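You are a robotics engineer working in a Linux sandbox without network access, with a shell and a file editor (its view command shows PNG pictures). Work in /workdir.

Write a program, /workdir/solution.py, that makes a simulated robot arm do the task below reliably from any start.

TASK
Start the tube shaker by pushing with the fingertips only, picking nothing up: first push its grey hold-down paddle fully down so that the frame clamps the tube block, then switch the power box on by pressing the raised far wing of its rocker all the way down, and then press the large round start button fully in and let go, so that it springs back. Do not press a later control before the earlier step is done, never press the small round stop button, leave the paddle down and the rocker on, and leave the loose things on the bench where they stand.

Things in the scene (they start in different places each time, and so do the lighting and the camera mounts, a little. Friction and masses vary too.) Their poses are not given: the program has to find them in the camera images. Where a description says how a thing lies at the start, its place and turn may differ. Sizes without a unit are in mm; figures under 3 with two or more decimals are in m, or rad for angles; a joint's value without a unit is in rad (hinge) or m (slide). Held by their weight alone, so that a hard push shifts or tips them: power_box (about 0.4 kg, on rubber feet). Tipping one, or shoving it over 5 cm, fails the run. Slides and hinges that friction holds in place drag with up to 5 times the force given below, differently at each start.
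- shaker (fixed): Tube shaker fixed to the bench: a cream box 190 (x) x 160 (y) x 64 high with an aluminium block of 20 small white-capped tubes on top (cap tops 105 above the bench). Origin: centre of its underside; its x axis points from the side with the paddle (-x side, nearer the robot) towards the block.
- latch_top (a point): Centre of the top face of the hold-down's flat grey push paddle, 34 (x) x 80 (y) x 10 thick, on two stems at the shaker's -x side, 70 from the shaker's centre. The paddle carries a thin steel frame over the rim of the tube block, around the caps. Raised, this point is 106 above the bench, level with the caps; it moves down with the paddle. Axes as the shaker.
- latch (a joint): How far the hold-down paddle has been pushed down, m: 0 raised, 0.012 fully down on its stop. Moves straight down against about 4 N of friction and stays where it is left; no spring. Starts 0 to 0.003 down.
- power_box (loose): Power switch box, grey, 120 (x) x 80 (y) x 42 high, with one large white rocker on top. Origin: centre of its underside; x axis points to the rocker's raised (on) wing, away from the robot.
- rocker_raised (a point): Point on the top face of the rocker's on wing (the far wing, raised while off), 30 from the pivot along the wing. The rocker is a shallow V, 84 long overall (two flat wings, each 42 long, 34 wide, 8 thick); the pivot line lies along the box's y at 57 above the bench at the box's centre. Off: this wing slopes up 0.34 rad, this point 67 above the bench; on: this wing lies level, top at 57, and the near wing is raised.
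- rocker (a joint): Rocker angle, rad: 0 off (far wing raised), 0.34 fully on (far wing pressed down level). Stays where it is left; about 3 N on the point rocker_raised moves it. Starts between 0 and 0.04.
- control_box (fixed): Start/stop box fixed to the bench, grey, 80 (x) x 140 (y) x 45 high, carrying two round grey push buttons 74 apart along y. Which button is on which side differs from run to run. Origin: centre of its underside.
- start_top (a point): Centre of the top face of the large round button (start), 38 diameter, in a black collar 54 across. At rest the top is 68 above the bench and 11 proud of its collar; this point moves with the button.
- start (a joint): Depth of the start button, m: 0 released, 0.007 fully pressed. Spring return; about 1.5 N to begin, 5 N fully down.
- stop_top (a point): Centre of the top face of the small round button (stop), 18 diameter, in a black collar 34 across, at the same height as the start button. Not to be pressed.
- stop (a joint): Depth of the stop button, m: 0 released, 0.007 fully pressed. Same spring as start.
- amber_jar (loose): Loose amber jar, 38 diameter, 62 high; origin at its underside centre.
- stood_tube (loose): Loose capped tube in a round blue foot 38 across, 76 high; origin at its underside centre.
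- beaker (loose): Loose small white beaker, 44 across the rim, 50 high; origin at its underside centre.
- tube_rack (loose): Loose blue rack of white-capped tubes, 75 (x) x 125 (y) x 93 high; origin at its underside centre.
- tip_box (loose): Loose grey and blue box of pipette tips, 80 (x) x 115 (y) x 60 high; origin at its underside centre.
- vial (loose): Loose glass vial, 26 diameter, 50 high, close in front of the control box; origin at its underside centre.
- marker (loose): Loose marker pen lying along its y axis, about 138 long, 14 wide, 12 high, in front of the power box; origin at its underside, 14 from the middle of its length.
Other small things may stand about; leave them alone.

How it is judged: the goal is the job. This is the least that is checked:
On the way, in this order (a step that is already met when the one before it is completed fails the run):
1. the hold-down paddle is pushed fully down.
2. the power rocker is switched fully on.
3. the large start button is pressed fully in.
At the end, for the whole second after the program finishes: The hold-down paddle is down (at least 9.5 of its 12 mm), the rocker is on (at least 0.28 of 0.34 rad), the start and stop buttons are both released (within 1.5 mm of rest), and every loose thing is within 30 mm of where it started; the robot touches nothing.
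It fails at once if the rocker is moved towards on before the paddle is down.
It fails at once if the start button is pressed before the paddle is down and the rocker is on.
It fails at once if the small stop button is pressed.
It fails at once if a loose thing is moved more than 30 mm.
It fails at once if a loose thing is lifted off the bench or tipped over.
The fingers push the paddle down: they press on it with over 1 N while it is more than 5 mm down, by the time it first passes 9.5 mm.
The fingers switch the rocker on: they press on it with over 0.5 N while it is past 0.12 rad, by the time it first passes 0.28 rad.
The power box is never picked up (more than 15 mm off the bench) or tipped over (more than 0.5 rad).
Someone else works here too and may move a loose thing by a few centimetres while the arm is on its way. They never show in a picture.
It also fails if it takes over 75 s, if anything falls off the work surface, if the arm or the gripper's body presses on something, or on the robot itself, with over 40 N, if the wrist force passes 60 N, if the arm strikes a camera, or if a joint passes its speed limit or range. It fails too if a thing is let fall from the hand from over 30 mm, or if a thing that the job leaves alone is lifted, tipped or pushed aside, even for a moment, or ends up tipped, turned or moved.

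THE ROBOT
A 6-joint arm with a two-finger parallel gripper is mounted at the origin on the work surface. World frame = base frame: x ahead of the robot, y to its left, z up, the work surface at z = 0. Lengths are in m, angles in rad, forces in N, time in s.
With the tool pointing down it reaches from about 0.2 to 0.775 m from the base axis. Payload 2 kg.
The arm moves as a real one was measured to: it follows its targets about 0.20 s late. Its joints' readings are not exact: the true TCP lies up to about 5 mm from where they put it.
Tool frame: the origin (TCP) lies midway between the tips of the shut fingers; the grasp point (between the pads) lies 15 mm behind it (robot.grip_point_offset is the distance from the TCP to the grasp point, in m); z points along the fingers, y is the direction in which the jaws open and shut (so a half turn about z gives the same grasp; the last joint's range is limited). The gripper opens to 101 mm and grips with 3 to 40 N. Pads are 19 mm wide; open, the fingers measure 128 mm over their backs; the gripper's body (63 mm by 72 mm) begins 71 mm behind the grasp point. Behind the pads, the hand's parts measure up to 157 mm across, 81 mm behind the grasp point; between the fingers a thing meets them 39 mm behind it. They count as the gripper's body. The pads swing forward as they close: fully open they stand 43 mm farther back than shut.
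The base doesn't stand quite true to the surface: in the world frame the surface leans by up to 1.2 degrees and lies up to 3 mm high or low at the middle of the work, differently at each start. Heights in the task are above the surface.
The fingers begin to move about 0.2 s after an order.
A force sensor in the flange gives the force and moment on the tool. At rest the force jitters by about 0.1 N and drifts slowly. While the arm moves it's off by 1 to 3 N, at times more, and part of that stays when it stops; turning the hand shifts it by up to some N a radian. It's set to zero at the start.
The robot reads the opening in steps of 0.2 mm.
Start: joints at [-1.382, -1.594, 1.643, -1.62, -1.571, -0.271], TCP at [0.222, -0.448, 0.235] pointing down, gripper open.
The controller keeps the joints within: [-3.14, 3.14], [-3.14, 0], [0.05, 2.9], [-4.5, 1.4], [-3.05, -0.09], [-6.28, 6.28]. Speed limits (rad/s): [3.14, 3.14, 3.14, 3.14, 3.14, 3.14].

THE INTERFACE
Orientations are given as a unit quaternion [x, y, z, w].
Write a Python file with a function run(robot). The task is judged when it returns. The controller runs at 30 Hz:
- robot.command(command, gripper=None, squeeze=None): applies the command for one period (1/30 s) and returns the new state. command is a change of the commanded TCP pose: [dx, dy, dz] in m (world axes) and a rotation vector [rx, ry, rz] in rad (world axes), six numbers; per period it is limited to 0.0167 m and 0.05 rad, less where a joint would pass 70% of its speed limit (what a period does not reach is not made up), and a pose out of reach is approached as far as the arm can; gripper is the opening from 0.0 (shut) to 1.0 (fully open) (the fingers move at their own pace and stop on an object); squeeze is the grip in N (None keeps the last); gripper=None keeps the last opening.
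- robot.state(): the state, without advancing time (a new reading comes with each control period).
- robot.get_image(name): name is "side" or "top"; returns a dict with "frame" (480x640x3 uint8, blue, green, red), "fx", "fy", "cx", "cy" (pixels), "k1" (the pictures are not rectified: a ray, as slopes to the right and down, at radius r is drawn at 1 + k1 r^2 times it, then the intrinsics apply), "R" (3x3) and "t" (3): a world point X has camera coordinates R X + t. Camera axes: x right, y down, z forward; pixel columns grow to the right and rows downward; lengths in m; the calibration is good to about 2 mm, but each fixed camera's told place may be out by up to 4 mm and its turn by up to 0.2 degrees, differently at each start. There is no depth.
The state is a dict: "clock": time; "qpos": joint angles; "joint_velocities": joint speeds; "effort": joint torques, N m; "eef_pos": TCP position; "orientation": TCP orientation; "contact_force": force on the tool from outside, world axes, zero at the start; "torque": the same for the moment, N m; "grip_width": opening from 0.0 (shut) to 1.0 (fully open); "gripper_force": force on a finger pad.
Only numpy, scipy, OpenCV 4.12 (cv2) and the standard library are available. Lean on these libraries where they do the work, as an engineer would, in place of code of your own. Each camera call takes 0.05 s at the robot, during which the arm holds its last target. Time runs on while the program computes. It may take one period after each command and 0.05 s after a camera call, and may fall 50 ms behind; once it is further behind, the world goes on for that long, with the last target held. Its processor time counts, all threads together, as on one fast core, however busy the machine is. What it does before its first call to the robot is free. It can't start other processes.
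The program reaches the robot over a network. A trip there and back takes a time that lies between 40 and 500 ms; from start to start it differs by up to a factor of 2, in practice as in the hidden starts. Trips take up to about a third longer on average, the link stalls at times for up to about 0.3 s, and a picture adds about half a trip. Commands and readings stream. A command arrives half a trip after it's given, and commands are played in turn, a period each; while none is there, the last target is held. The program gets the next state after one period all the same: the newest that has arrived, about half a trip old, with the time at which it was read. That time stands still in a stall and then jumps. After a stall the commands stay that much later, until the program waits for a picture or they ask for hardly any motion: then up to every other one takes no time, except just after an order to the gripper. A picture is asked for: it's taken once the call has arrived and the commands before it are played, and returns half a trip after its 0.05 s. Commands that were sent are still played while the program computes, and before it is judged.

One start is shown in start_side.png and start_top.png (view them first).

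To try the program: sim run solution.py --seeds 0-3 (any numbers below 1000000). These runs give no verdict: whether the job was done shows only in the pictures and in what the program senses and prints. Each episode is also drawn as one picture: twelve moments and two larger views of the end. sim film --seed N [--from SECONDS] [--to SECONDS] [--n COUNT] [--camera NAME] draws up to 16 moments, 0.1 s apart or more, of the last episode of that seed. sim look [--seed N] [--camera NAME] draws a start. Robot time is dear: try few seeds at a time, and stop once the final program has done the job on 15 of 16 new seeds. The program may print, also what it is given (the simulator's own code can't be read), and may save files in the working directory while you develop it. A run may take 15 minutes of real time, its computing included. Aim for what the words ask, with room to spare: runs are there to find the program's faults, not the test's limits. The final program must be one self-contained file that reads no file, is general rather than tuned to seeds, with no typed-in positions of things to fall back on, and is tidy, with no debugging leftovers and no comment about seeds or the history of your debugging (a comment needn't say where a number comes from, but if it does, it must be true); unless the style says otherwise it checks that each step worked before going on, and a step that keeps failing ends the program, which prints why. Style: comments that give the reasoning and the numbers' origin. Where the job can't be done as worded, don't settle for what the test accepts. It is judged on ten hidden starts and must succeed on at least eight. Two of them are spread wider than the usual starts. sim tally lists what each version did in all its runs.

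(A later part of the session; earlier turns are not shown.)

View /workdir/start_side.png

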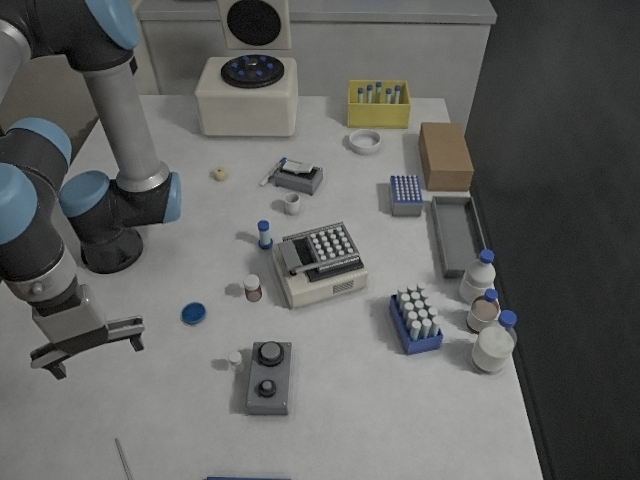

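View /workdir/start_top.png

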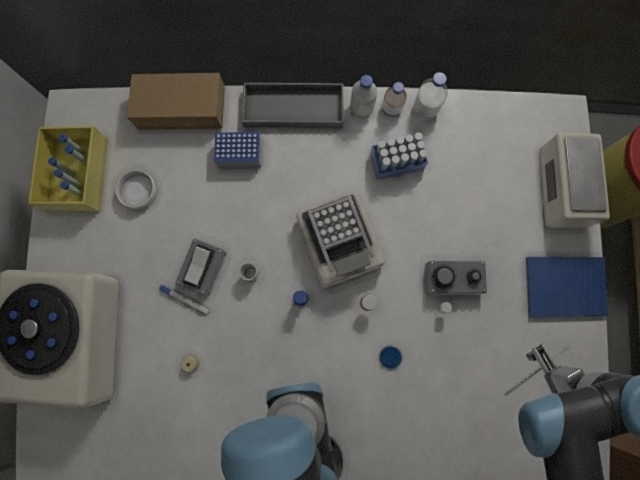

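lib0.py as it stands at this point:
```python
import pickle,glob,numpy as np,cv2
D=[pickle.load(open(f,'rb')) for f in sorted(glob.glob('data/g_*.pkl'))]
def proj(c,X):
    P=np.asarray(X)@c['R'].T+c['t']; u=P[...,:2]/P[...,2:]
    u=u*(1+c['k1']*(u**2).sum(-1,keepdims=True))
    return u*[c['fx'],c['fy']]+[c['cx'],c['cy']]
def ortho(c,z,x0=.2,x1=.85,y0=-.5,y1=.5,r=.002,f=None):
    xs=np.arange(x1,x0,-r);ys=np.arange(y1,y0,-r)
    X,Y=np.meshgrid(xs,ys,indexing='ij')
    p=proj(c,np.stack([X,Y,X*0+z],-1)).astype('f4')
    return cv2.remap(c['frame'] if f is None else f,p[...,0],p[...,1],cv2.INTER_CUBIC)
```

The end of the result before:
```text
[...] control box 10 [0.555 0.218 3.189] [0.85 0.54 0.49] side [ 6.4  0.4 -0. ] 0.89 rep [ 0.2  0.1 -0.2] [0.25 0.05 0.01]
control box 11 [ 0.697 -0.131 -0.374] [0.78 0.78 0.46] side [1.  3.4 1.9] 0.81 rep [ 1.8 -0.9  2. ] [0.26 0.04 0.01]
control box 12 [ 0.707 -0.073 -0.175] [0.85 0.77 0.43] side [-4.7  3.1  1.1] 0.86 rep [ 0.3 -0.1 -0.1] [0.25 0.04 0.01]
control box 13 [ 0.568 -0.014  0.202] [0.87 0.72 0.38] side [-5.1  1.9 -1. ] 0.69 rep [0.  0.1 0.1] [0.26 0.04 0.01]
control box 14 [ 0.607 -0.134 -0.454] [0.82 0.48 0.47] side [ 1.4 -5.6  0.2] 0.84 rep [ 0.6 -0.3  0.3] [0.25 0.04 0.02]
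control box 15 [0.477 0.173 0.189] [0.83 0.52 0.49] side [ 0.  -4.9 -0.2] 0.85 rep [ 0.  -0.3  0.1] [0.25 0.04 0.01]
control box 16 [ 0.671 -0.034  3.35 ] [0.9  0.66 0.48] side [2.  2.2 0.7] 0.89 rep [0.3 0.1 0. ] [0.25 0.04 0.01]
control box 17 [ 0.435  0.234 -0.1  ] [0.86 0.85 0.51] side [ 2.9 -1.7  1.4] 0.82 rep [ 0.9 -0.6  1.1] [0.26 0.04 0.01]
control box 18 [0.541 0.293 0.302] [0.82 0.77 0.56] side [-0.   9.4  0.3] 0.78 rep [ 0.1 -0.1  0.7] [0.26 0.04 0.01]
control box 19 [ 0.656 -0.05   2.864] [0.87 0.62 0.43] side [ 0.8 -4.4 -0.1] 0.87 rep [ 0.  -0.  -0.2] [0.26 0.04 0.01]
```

```bash
cd /workdir; cat vis.py > exp.py; cat >> exp.py <<'E'

import pickle,time
def run(robot):
    log=[];pics=[]
    S=[robot.state()]
    cmd=np.array(S[0]['eef_pos']); rot=[Rotation.from_quat(S[0]['orientation'])]
    tag=['']
    def step(d=np.zeros(3),r=np.zeros(3),g=None):
        S[0]=s=robot.command([*d,*r],gripper=g,squeeze=40 if g is not None else None); cmd[:]+=d
        log.append((tag[0],cmd.copy(),s))
    def move(p,yaw=None,v=.3):
        d=p-cmd;r=np.zeros(3)
        if yaw is not None:
            opts=[((Rotation.from_euler('z',yaw+k)*Rotation.from_euler('x',np.pi))) for k in (0,np.pi)]
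            g=min(opts,key=lambda o:(o*rot[0].inv()).magnitude()); r=(g*rot[0].inv()).as_rotvec(); rot[0]=g
        n=int(30*max(.5,1.57*np.linalg.norm(d)/v,1.57*np.linalg.norm(r)/1.2))
        for w in np.diff((1-np.cos(np.linspace(0,np.pi,n+1)))/2): step(d*w,r*w)
    def wait(t):
        for _ in range(int(t*30)):step()
    def snap(n):pics.append((n,S[0],robot.get_image('top'),robot.get_image('side')))
    step(g=0.)
    snap('start');top,side=View(pics[0][2]),View(pics[0][3])
    P={}
    for m,pt in ((SHAKER,[-.07,0,.106]),(POWER_BOX_OFF,[.027,0,.067]),(CONTROL_BOX,[0,.037,.068])):
        f=refine(top,m,search_bench(top,m)[0]);s=refine(side,m,search_near(side,m,f.pose,.03,[0]))
        a,b=place(pt,f.pose),place(pt,s.pose)
        A=np.vstack([np.c_[np.eye(2),-((v.eye-q)[:2]/(v.eye-q)[2])] for v,q in((top,a),(side,b))]+[[0,0,.6]])
        x=np.linalg.lstsq(A,np.r_[a[:2],b[:2],0],rcond=None)[0]+[0,0,pt[2]]
        P[m.name]=(x,f.pose[2]);print(m.name,a,b,x)
    for n,trav in(('shaker',.012),('power box',.012),('control box',.007)):
        p,yaw=P[n];tag[0]='go'
        move(np.r_[p[:2],.17],yaw+(np.pi/2 if n=='power box' else 0));move(p+[0,0,.03]);wait(.7);snap(n+' hover')
        move(p+[0,0,.01]);wait(1);tag[0]=n
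        f0=S[0]['contact_force'][2]
        while S[0]['contact_force'][2]-f0<(22 if n!='control box' else 12) and cmd[2]>p[2]-.03:
            step(np.array([0,0,-.003/30]))
        wait(1);snap(n+' down');tag[0]='up'
        move(p+[0,0,.03]);wait(.5);snap(n+' after');move(np.r_[p[:2],.17])
    pickle.dump((log,pics,P),open('data/e_%d.pkl'%time.time_ns(),'wb'))
E
sim run exp.py --seeds 0-1
cat > pl.py <<'E'
import pickle,glob,numpy as np,sys
for f in sorted(glob.glob('data/e_*.pkl'))[-2:]:
    log,pics,P=pickle.load(open(f,'rb'))
    for n in P:
        L=[l for l in log if l[0]==n];print(n,P[n])
        for t,c,s in L[::9]:print('  %.2f cmd %.1f z %.1f'%(s['clock'],c[2]*1e3,s['eef_pos'][2]*1e3),np.round((s['eef_pos']-c)[:2]*1e3,1),np.round(s['contact_force'],1),np.round(s['torque'],2),round(s['grip_width'],3))
E
python3 pl.py
```

```text
seed 0: ran (54.85 s, 0.72 s of it while the program computed)
  peaks (forces smoothed over 0.04 s; joint_speed as a share of its limit): {'wrist_N': 45.58, 'joint_speed': 0.48}
  printed:
    shaker [ 0.50768253 -0.34153717  0.106     ] [ 0.50356119 -0.3438684   0.106     ] [ 0.50565968 -0.34259652  0.10532998]
    power box [0.52501231 0.24354773 0.067     ] [0.51835766 0.24773612 0.067     ] [0.52145691 0.24321796 0.07019857]
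    control box [ 0.63963653 -0.03516882  0.068     ] [ 0.63570593 -0.03625105  0.068     ] [ 0.63770129 -0.03563658  0.06784305]
seed 1: ran (50.49 s, 0.71 s of it while the program computed)
  peaks (forces smoothed over 0.04 s; joint_speed as a share of its limit): {'wrist_N': 47.91, 'joint_speed': 0.29}
  printed:
    shaker [0.43362635 0.33080684 0.106     ] [0.43782055 0.32090354 0.106     ] [0.43554994 0.33090546 0.09991736]
    power box [ 0.56461796 -0.2333861   0.067     ] [ 0.56882003 -0.24458397  0.067     ] [ 0.5674594  -0.23741489  0.05999181]
    control box [0.53718591 0.00175322 0.068     ] [ 0.5419347  -0.01106544  0.068     ] [ 0.54018509 -0.00097845  0.06002355]
seed 0 drawn, picture: /workdir/pics/film_22_0.png
seed 1 drawn, picture: /workdir/pics/film_22_1.png
2 run
shaker (array([0.43554994, 0.33090546, 0.09991736]), np.float64(-0.0673755201382821))
  9.39 cmd 109.8 z 109.9 [-0.  0.] [2.  5.  0.3] [ 0.03 -0.    0.09] -0.0
  9.69 cmd 108.9 z 109.9 [0. 0.] [2.2 5.  0.3] [0.03 0.   0.09] -0.0
  9.99 cmd 108.0 z 109.4 [0. 0.] [1.7 4.8 0. ] [ 0.02 -0.    0.08] -0.0
  10.30 cmd 107.1 z 108.5 [0. 0.] [2.2 4.7 0.3] [ 0.02 -0.    0.08] -0.0
  10.60 cmd 106.2 z 107.7 [-0.  0.] [2.5 4.8 0.3] [0.02 0.01 0.09] -0.0
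  10.88 cmd 105.3 z 106.9 [0. 0.] [2.3 5.  0.3] [0.03 0.01 0.1 ] -0.0
  11.21 cmd 104.4 z 106.0 [0. 0.] [2.3 4.8 0.4] [0.03 0.01 0.09] -0.0
  11.52 cmd 103.5 z 105.6 [0.1 0.1] [-1.8  2.7 11.2] [-0.65  1.48  0.09] 0.0
  11.80 cmd 102.6 z 104.8 [0.1 0.1] [-2.3  2.6 11. ] [-0.68  1.54  0.09] 0.0
  12.11 cmd 101.7 z 103.9 [0.1 0.1] [-2.4  2.4 11.1] [-0.7   1.58  0.08] 0.0
  12.40 cmd 100.8 z 103.0 [0.  0.1] [-2.4  2.4 11.4] [-0.7   1.62  0.1 ] 0.0
  12.71 cmd 99.9 z 102.1 [0.  0.1] [-2.6  2.7 11.9] [-0.7   1.63  0.09] 0.0
  13.00 cmd 99.0 z 101.2 [0.  0.1] [-2.6  2.5 11.5] [-0.7   1.66  0.1 ] 0.0
  13.28 cmd 98.1 z 100.4 [0.  0.1] [-2.9  2.8 11.4] [-0.7   1.68  0.09] 0.0
  13.56 cmd 97.2 z 99.5 [0.  0.1] [-2.7  2.9 11.6] [-0.71  1.7   0.1 ] 0.0
  13.91 cmd 96.3 z 98.5 [-0.   0.1] [-2.7  2.8 11.1] [-0.71  1.74  0.1 ] 0.0
  14.19 cmd 95.4 z 97.6 [-0.   0.1] [-2.8  2.8 11.6] [-0.72  1.76  0.1 ] 0.0
  14.50 cmd 94.5 z 96.7 [-0.   0.1] [-3.3  3.2 10.8] [-0.7   1.79  0.1 ] 0.0
  14.78 cmd 93.6 z 95.9 [-0.   0.1] [-4.4  2.2 14.8] [-0.91  2.26  0.09] 0.0
  15.11 cmd 93.0 z 95.7 [0.  0.1] [-10.   -0.5  27.8] [-1.82  4.19  0.09] 0.002
  15.42 cmd 93.0 z 95.4 [0.1 0.2] [-15.2  -3.1  40.4] [-2.72  5.99  0.07] 0.002
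  15.72 cmd 93.0 z 95.4 [0.1 0.2] [-16.5  -3.6  43.1] [-2.95  6.43  0.08] 0.002
  15.94 cmd 93.0 z 95.4 [0.1 0.2] [-16.7  -3.8  43.4] [-2.97  6.46  0.07] 0.002
power box (array([ 0.5674594 , -0.23741489,  0.05999181]), np.float64(0.4726876308807264))
  25.96 cmd 69.9 z 70.3 [ 0.1 -0. ] [-0.8  1.   3.5] [0.28 0.29 0.02] -0.0
  26.28 cmd 69.0 z 70.3 [ 0.1 -0. ] [-0.7  1.1  3.7] [0.29 0.3  0.01] -0.0
  26.57 cmd 68.1 z 70.0 [ 0.2 -0.1] [-2.   1.8  8.3] [0.61 0.66 0.02] -0.0
  26.80 cmd 67.2 z 69.7 [ 0.3 -0.1] [-2.7  2.3 10.9] [0.82 0.81 0.03] -0.0
  27.19 cmd 66.3 z 68.8 [0.5 0. ] [-1.5  3.1 11. ] [1.01 0.49 0.04] 0.0
  27.47 cmd 65.4 z 68.1 [0.6 0. ] [-1.1  3.3 10.9] [1.14 0.27 0.03] 0.0
  27.71 cmd 64.5 z 67.4 [0.6 0.1] [-0.2  3.7 11.2] [1.23 0.06 0.04] 0.0
  28.08 cmd 63.6 z 66.3 [0.8 0.2] [ 0.8  4.4 11.5] [ 1.39 -0.24  0.03] 0.0
  28.35 cmd 62.7 z 65.6 [0.9 0.2] [ 1.5  4.5 11.4] [ 1.5  -0.45  0.04] 0.0
  28.63 cmd 61.8 z 64.7 [0.9 0.3] [ 1.8  4.6 11.4] [ 1.58 -0.63  0.03] 0.0
  28.98 cmd 60.9 z 63.7 [1.  0.3] [ 2.6  5.1 11.5] [ 1.68 -0.85  0.04] 0.002
  29.28 cmd 60.0 z 62.8 [1.1 0.4] [ 3.2  5.5 11.2] [ 1.77 -1.02  0.04] 0.002
  29.59 cmd 59.1 z 61.9 [1.1 0.4] [ 3.8  5.5 11.4] [ 1.83 -1.19  0.04] 0.002
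  29.87 cmd 58.2 z 61.1 [1.1 0.3] [ 3.4  4.7 11.5] [ 1.56 -1.15  0.03] 0.002
  30.17 cmd 57.3 z 60.2 [1.1 0.3] [ 3.4  4.5 11.2] [ 1.52 -1.18  0.02] 0.002
  30.46 cmd 56.4 z 59.3 [1.2 0.2] [ 3.6  4.7 11. ] [ 1.49 -1.22  0.04] 0.002
  30.77 cmd 55.5 z 58.4 [1.2 0.3] [ 3.2  5.2 12.1] [ 1.62 -1.15  0.01] 0.002
  31.05 cmd 54.6 z 57.9 [1.2 0.2] [ 1.7  6.2 16.8] [ 1.94 -0.42 -0.  ] 0.002
  31.38 cmd 53.7 z 57.4 [1.2 0.1] [-2.   7.6 25.4] [ 2.45  0.91 -0.07] 0.002
  31.68 cmd 53.6 z 57.1 [1.3 0. ] [-5.6 10.  34.9] [ 3.19  2.16 -0.1 ] 0.002
  31.99 cmd 53.6 z 56.9 [ 1.4 -0. ] [-8.8 11.9 42.5] [ 3.77  3.18 -0.12] 0.002
  32.27 cmd 53.6 z 56.9 [ 1.4 -0. ] [-9.  12.1 43.4] [ 3.84  3.31 -0.12] 0.002
control box (array([ 0.54018509, -0.00097845,  0.06002355]), np.float64(2.836241899544338))
  40.83 cmd 69.9 z 70.0 [-0. -0.] [1.9 3.9 0.4] [ 0.02 -0.01  0.08] -0.0
  41.12 cmd 69.0 z 70.0 [-0. -0.] [2.1 3.7 0.4] [ 0.03 -0.    0.07] -0.0
  41.43 cmd 68.1 z 69.5 [-0. -0.] [1.7 4.  0.5] [0.02 0.01 0.06] -0.0
  41.73 cmd 67.2 z 68.7 [ 0. -0.] [1.4 3.9 2.1] [0.06 0.15 0.06] 0.0
  42.00 cmd 66.3 z 68.0 [ 0. -0.] [1.3 3.8 2.5] [0.06 0.26 0.06] 0.0
  42.33 cmd 65.4 z 67.1 [ 0. -0.] [1.1 3.9 2.5] [0.07 0.34 0.06] 0.0
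  42.62 cmd 64.5 z 66.2 [-0. -0.] [0.6 3.9 2.9] [0.08 0.43 0.07] 0.0
  42.87 cmd 63.6 z 65.5 [-0. -0.] [0.2 3.6 2.9] [0.08 0.53 0.07] 0.0
  43.23 cmd 62.7 z 64.5 [-0. -0.] [-0.4  4.2  3.7] [0.1  0.64 0.07] 0.0
  43.53 cmd 61.8 z 63.5 [-0. -0.] [-0.4  4.1  4.2] [0.11 0.73 0.07] 0.0
  43.83 cmd 60.9 z 62.7 [-0. -0.] [0.1 3.8 4.6] [0.12 0.81 0.07] 0.0
  44.12 cmd 60.0 z 61.8 [-0. -0.] [-0.6  3.7  5.3] [0.12 0.91 0.06] 0.0
  44.43 cmd 59.3 z 61.3 [ 0. -0.] [-5.7  4.9 16.6] [0.43 2.69 0.06] 0.0
  44.72 cmd 59.3 z 61.1 [ 0.1 -0.1] [-11.    5.9  27.8] [0.76 4.55 0.05] 0.0
  45.02 cmd 59.3 z 61.0 [ 0.1 -0.1] [-13.4   6.2  33.2] [0.91 5.4  0.04] 0.002
  45.31 cmd 59.3 z 61.0 [ 0.2 -0.1] [-13.7   6.   33.3] [0.9  5.45 0.05] 0.002
shaker (array([ 0.50565968, -0.34259652,  0.10532998]), np.float64(-0.02229941396425298))
  6.89 cmd 115.2 z 115.3 [0. 0.] [-7.5 -2.8  0.5] [-0.08  0.26  0.07] -0.0
  7.20 cmd 114.3 z 115.3 [0. 0.] [-7.6 -2.4  0.1] [-0.08  0.27  0.05] -0.0
  7.49 cmd 113.4 z 114.9 [ 0. -0.] [-7.5 -2.6  0.3] [-0.08  0.26  0.06] -0.0
  7.74 cmd 112.5 z 114.2 [0. 0.] [-7.4 -2.5  0.2] [-0.07  0.25  0.06] -0.0
  8.10 cmd 111.6 z 113.1 [0. 0.] [-7.1 -2.2  0.4] [-0.07  0.25  0.06] -0.0
  8.38 cmd 110.7 z 112.3 [0. 0.] [-7.5 -2.8 -0.1] [-0.09  0.26  0.07] -0.0
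  8.68 cmd 109.8 z 111.4 [-0. -0.] [-7.7 -2.8  0.1] [-0.07  0.27  0.07] -0.0
  9.00 cmd 108.9 z 110.5 [ 0. -0.] [-7.7 -2.8  0.3] [-0.09  0.28  0.05] -0.0
  9.30 cmd 108.0 z 109.6 [0. 0.] [-7.7 -2.9  0.3] [-0.09  0.26  0.06] -0.0
  9.58 cmd 107.1 z 108.7 [0. 0.] [-7.6 -2.9  0.2] [-0.09  0.27  0.06] -0.0
  9.90 cmd 106.2 z 107.8 [0. 0.] [-7.8 -2.8  0.2] [-0.08  0.27  0.07] -0.0
  10.15 cmd 105.3 z 107.1 [-0. -0.] [-7.6 -2.8  0.3] [-0.08  0.25  0.06] -0.0
  10.48 cmd 104.4 z 106.1 [0. 0.] [-7.4 -2.8  0.3] [-0.07  0.27  0.07] -0.0
  10.80 cmd 103.5 z 105.4 [ 0. -0.] [-9.2 -1.7  5. ] [0.31 0.75 0.07] 0.0
  11.07 cmd 102.6 z 105.1 [ 0.1 -0.1] [-11.8   0.4  11.6] [1.01 1.59 0.08] 0.0
  11.40 cmd 101.7 z 104.2 [ 0.1 -0.1] [-11.9   0.2  11.8] [1.03 1.6  0.09] 0.0
  11.69 cmd 100.8 z 103.3 [ 0.1 -0.1] [-11.9   0.3  11.8] [1.02 1.59 0.1 ] 0.0
  11.99 cmd 99.9 z 102.4 [ 0.1 -0.1] [-11.4   0.5  11.6] [1.03 1.59 0.08] 0.0
  12.22 cmd 99.0 z 101.7 [ 0.1 -0.1] [-11.7   0.6  11.5] [1.05 1.59 0.1 ] 0.0
  12.57 cmd 98.1 z 100.6 [ 0.1 -0.1] [-11.5   0.7  11.8] [1.07 1.59 0.09] 0.0
  12.88 cmd 97.2 z 99.7 [ 0.1 -0.1] [-11.5   0.7  11.8] [1.09 1.59 0.09] 0.0
  13.20 cmd 96.3 z 98.7 [ 0.1 -0.1] [-11.4   0.7  11.9] [1.1  1.59 0.09] 0.0
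  13.50 cmd 95.4 z 97.8 [ 0.1 -0.1] [-11.8   0.7  11.7] [1.12 1.6  0.1 ] 0.0
  13.76 cmd 94.5 z 97.1 [ 0.1 -0.1] [-11.7   0.6  11.6] [1.11 1.6  0.09] 0.0
  14.04 cmd 93.6 z 96.2 [ 0.1 -0.1] [-11.8   1.   11.8] [1.14 1.59 0.08] 0.0
  14.35 cmd 92.7 z 95.3 [ 0.1 -0.1] [-11.8   0.7  11.8] [1.15 1.6  0.09] 0.0
  14.69 cmd 91.8 z 94.3 [ 0.1 -0.1] [-11.8   0.7  11.6] [1.16 1.61 0.09] 0.0
  14.96 cmd 90.9 z 93.8 [ 0.1 -0.1] [-14.3   2.9  19. ] [1.85 2.45 0.09] 0.002
  15.30 cmd 90.7 z 93.6 [ 0.1 -0.2] [-18.4   6.   30.5] [3.02 3.86 0.09] 0.002
  15.58 cmd 90.7 z 93.5 [ 0.2 -0.3] [-21.4   8.3  38.3] [3.81 4.84 0.12] 0.002
  15.90 cmd 90.7 z 93.5 [ 0.2 -0.3] [-21.7   8.5  39.2] [3.92 4.96 0.12] 0.002
power box (array([0.52145691, 0.24321796, 0.07019857]), np.float64(0.11812524793562552))
  26.48 cmd 80.1 z 80.2 [-0.  0.] [ 2.3 -1.   0.4] [-0.02 -0.08 -0.01] -0.0
  26.74 cmd 79.2 z 80.2 [0. 0.] [ 2.4 -0.7  0.4] [-0.01 -0.07  0.  ] -0.0
  26.92 cmd 78.3 z 80.1 [0. 0.] [ 2.4 -0.9  0.3] [-0.01 -0.06 -0.  ] -0.0
  27.36 cmd 77.4 z 79.1 [-0.  0.] [ 2.4 -0.7  0.1] [-0.02 -0.09  0.  ] -0.0
  27.65 cmd 76.5 z 78.5 [0. 0.] [ 2.5 -0.8  0.3] [-0.   -0.06 -0.  ] -0.0
  27.95 cmd 75.6 z 77.6 [-0.  0.] [ 2.4 -0.9  0.5] [-0.01 -0.07 -0.  ] -0.0
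  28.27 cmd 74.7 z 76.6 [-0.  0.] [ 2.2 -0.8  0.1] [-0.02 -0.07  0.01] -0.0
  28.42 cmd 73.8 z 76.2 [0. 0.] [ 1.9 -0.6  1.4] [-0.03 -0.03 -0.01] -0.0
  28.79 cmd 72.9 z 75.6 [0.3 0.1] [ 0.8 -1.1  7.2] [-0.18  0.45 -0.  ] -0.0
  29.17 cmd 72.0 z 74.7 [0.4 0.1] [ 1.6 -1.3  7.3] [-0.12  0.17 -0.01] -0.0
  29.46 cmd 71.1 z 73.9 [0.5 0.1] [ 2.  -0.7  7.5] [-0.05 -0.09 -0.01] 0.0
  29.77 cmd 70.2 z 73.1 [0.6 0.1] [ 3.1 -0.6  7.5] [-0.   -0.33  0.  ] 0.0
  30.06 cmd 69.3 z 72.3 [0.8 0.1] [ 3.8 -0.4  8. ] [ 0.05 -0.56 -0.01] 0.0
  30.38 cmd 68.4 z 71.4 [0.9 0.1] [ 4.6 -0.2  7.8] [ 0.11 -0.79  0.  ] 0.0
  30.68 cmd 67.5 z 70.5 [0.9 0.2] [ 5.1 -0.3  8. ] [ 0.16 -1.01  0.01] 0.0
  30.97 cmd 66.6 z 69.7 [1.  0.2] [ 5.6 -0.1  8.1] [ 0.21 -1.2   0.01] 0.0
  31.22 cmd 65.7 z 69.0 [1.1 0.2] [ 6.2 -0.1  8.3] [ 0.25 -1.35  0.01] 0.0
  31.53 cmd 64.8 z 68.1 [1.2 0.2] [6.8 0.1 8.2] [ 0.31 -1.51  0.01] 0.002
  31.82 cmd 63.9 z 67.2 [1.2 0.2] [7.2 0.3 8.2] [ 0.32 -1.65  0.01] 0.002
  32.13 cmd 63.0 z 66.3 [1.2 0.2] [6.7 0.2 8. ] [ 0.3  -1.56  0.02] 0.002
  32.47 cmd 62.1 z 65.3 [1.2 0.2] [6.7 0.1 8.1] [ 0.3  -1.58  0.02] 0.002
  32.77 cmd 61.2 z 64.4 [1.2 0.2] [6.7 0.2 8.8] [ 0.31 -1.52 -0.  ] 0.002
  33.05 cmd 60.3 z 63.6 [1.2 0.2] [ 5.4 -0.  11. ] [ 0.23 -1.08 -0.01] 0.002
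  33.38 cmd 59.4 z 63.2 [1.3 0.3] [ 1.5 -1.1 20.8] [-0.14  0.33 -0.  ] 0.002
  33.67 cmd 59.1 z 62.9 [1.4 0.3] [-2.2 -2.5 30. ] [-0.5   1.65  0.01] 0.002
  33.98 cmd 59.1 z 62.5 [1.6 0.3] [-6.5 -3.7 39.6] [-0.89  3.06  0.02] 0.002
  34.26 cmd 59.1 z 62.4 [1.7 0.3] [-8.3 -4.2 44.4] [-1.09  3.67  0.01] 0.002
control box (array([ 0.63770129, -0.03563658,  0.06784305]), np.float64(-0.03635515091122583))
  43.43 cmd 77.7 z 77.9 [-0.  0.] [-7.4 -2.3  0.2] [-0.07  0.27  0.06] -0.0
  43.72 cmd 76.8 z 77.8 [-0.  0.] [-7.8 -2.7  0.2] [-0.07  0.27  0.06] -0.0
  44.04 cmd 75.9 z 77.4 [-0.  0.] [-7.5 -2.8  0.5] [-0.08  0.28  0.05] -0.0
  44.36 cmd 75.0 z 76.7 [0. 0.] [-7.7 -2.8 -0. ] [-0.08  0.27  0.06] -0.0
  44.66 cmd 74.1 z 75.9 [0. 0.] [-7.2 -2.6  0.1] [-0.08  0.27  0.07] -0.0
  44.91 cmd 73.2 z 75.1 [-0.  0.] [-7.4 -2.5  0.3] [-0.08  0.25  0.07] -0.0
  45.26 cmd 72.3 z 74.0 [-0.  0.] [-7.4 -2.8  0.1] [-0.08  0.26  0.06] -0.0
  45.48 cmd 71.4 z 73.4 [-0.  0.] [-7.8 -2.9  0.2] [-0.09  0.26  0.06] -0.0
  45.85 cmd 70.5 z 72.3 [-0.  0.] [-7.5 -2.8  0.3] [-0.08  0.26  0.07] -0.0
  46.17 cmd 69.6 z 71.4 [0. 0.] [-8.2 -2.4  1.7] [-0.03  0.47  0.06] 0.0
  46.44 cmd 68.7 z 70.6 [0. 0.] [-8.4 -2.3  1.9] [-0.01  0.52  0.07] 0.0
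  46.72 cmd 67.8 z 69.8 [0. 0.] [-8.7 -2.5  2.5] [0.01 0.58 0.07] 0.0
  47.07 cmd 66.9 z 68.8 [0. 0.] [-8.8 -2.2  2.8] [0.06 0.64 0.07] 0.0
  47.37 cmd 66.0 z 67.9 [0. 0.] [-8.8 -2.3  3.5] [0.09 0.72 0.08] 0.0
  47.63 cmd 65.1 z 67.2 [0. 0.] [-9.1 -2.2  3.6] [0.11 0.76 0.07] 0.0
  47.92 cmd 64.2 z 66.3 [0.1 0. ] [-8.9 -2.1  3.9] [0.12 0.81 0.07] 0.0
  48.24 cmd 63.3 z 65.4 [0.1 0. ] [-9.5 -2.1  4.8] [0.16 0.9  0.07] 0.0
  48.56 cmd 62.4 z 64.5 [0.1 0. ] [-9.6 -2.   5. ] [0.17 0.94 0.08] 0.0
  48.83 cmd 61.6 z 64.2 [0.1 0. ] [-13.6  -1.1  13.9] [0.52 2.27 0.09] 0.0
  49.12 cmd 61.6 z 63.9 [0.2 0.1] [-17.5  -0.2  22.8] [0.84 3.68 0.1 ] 0.0
  49.46 cmd 61.6 z 63.7 [0.3 0. ] [-20.9   0.4  29.1] [1.08 4.8  0.1 ] 0.0
  49.74 cmd 61.6 z 63.7 [0.3 0. ] [-21.1   0.6  29.4] [1.07 4.87 0.09] 0.0
```

View /workdir/pics/film_22_0.png

```bash
cd /workdir; cat > sh.py <<'E'
from lib0 import *
import sys
rows=[]
for f in sorted(glob.glob('data/e_*.pkl'))[-2:]:
    log,pics,P=pickle.load(open(f,'rb'))
    for cam in (2,3):
        r=[]
        for p in pics[1:]:
            if 'after' in p[0] and 'power' not in p[0]: continue
            n=p[0].rsplit(' ',1)[0];c=p[cam];u,v=proj(c,P[n][0]).astype(int)
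            im=cv2.resize(np.clip(c['frame'][v-55:v+40,u-47:u+48]*1.3,0,255).astype('u1'),None,fx=3,fy=3,interpolation=cv2.INTER_CUBIC)
            q=(proj(c,p[1]['eef_pos'])-[u-47,v-55]+.5)*3;cv2.circle(im,tuple(q.astype(int)),2,(0,0,255),-1)
            r.append(im)
        rows.append(np.hstack(r))
cv2.imwrite('m.png',np.vstack(rows))
E
python3 sh.py
```

View /workdir/m.png

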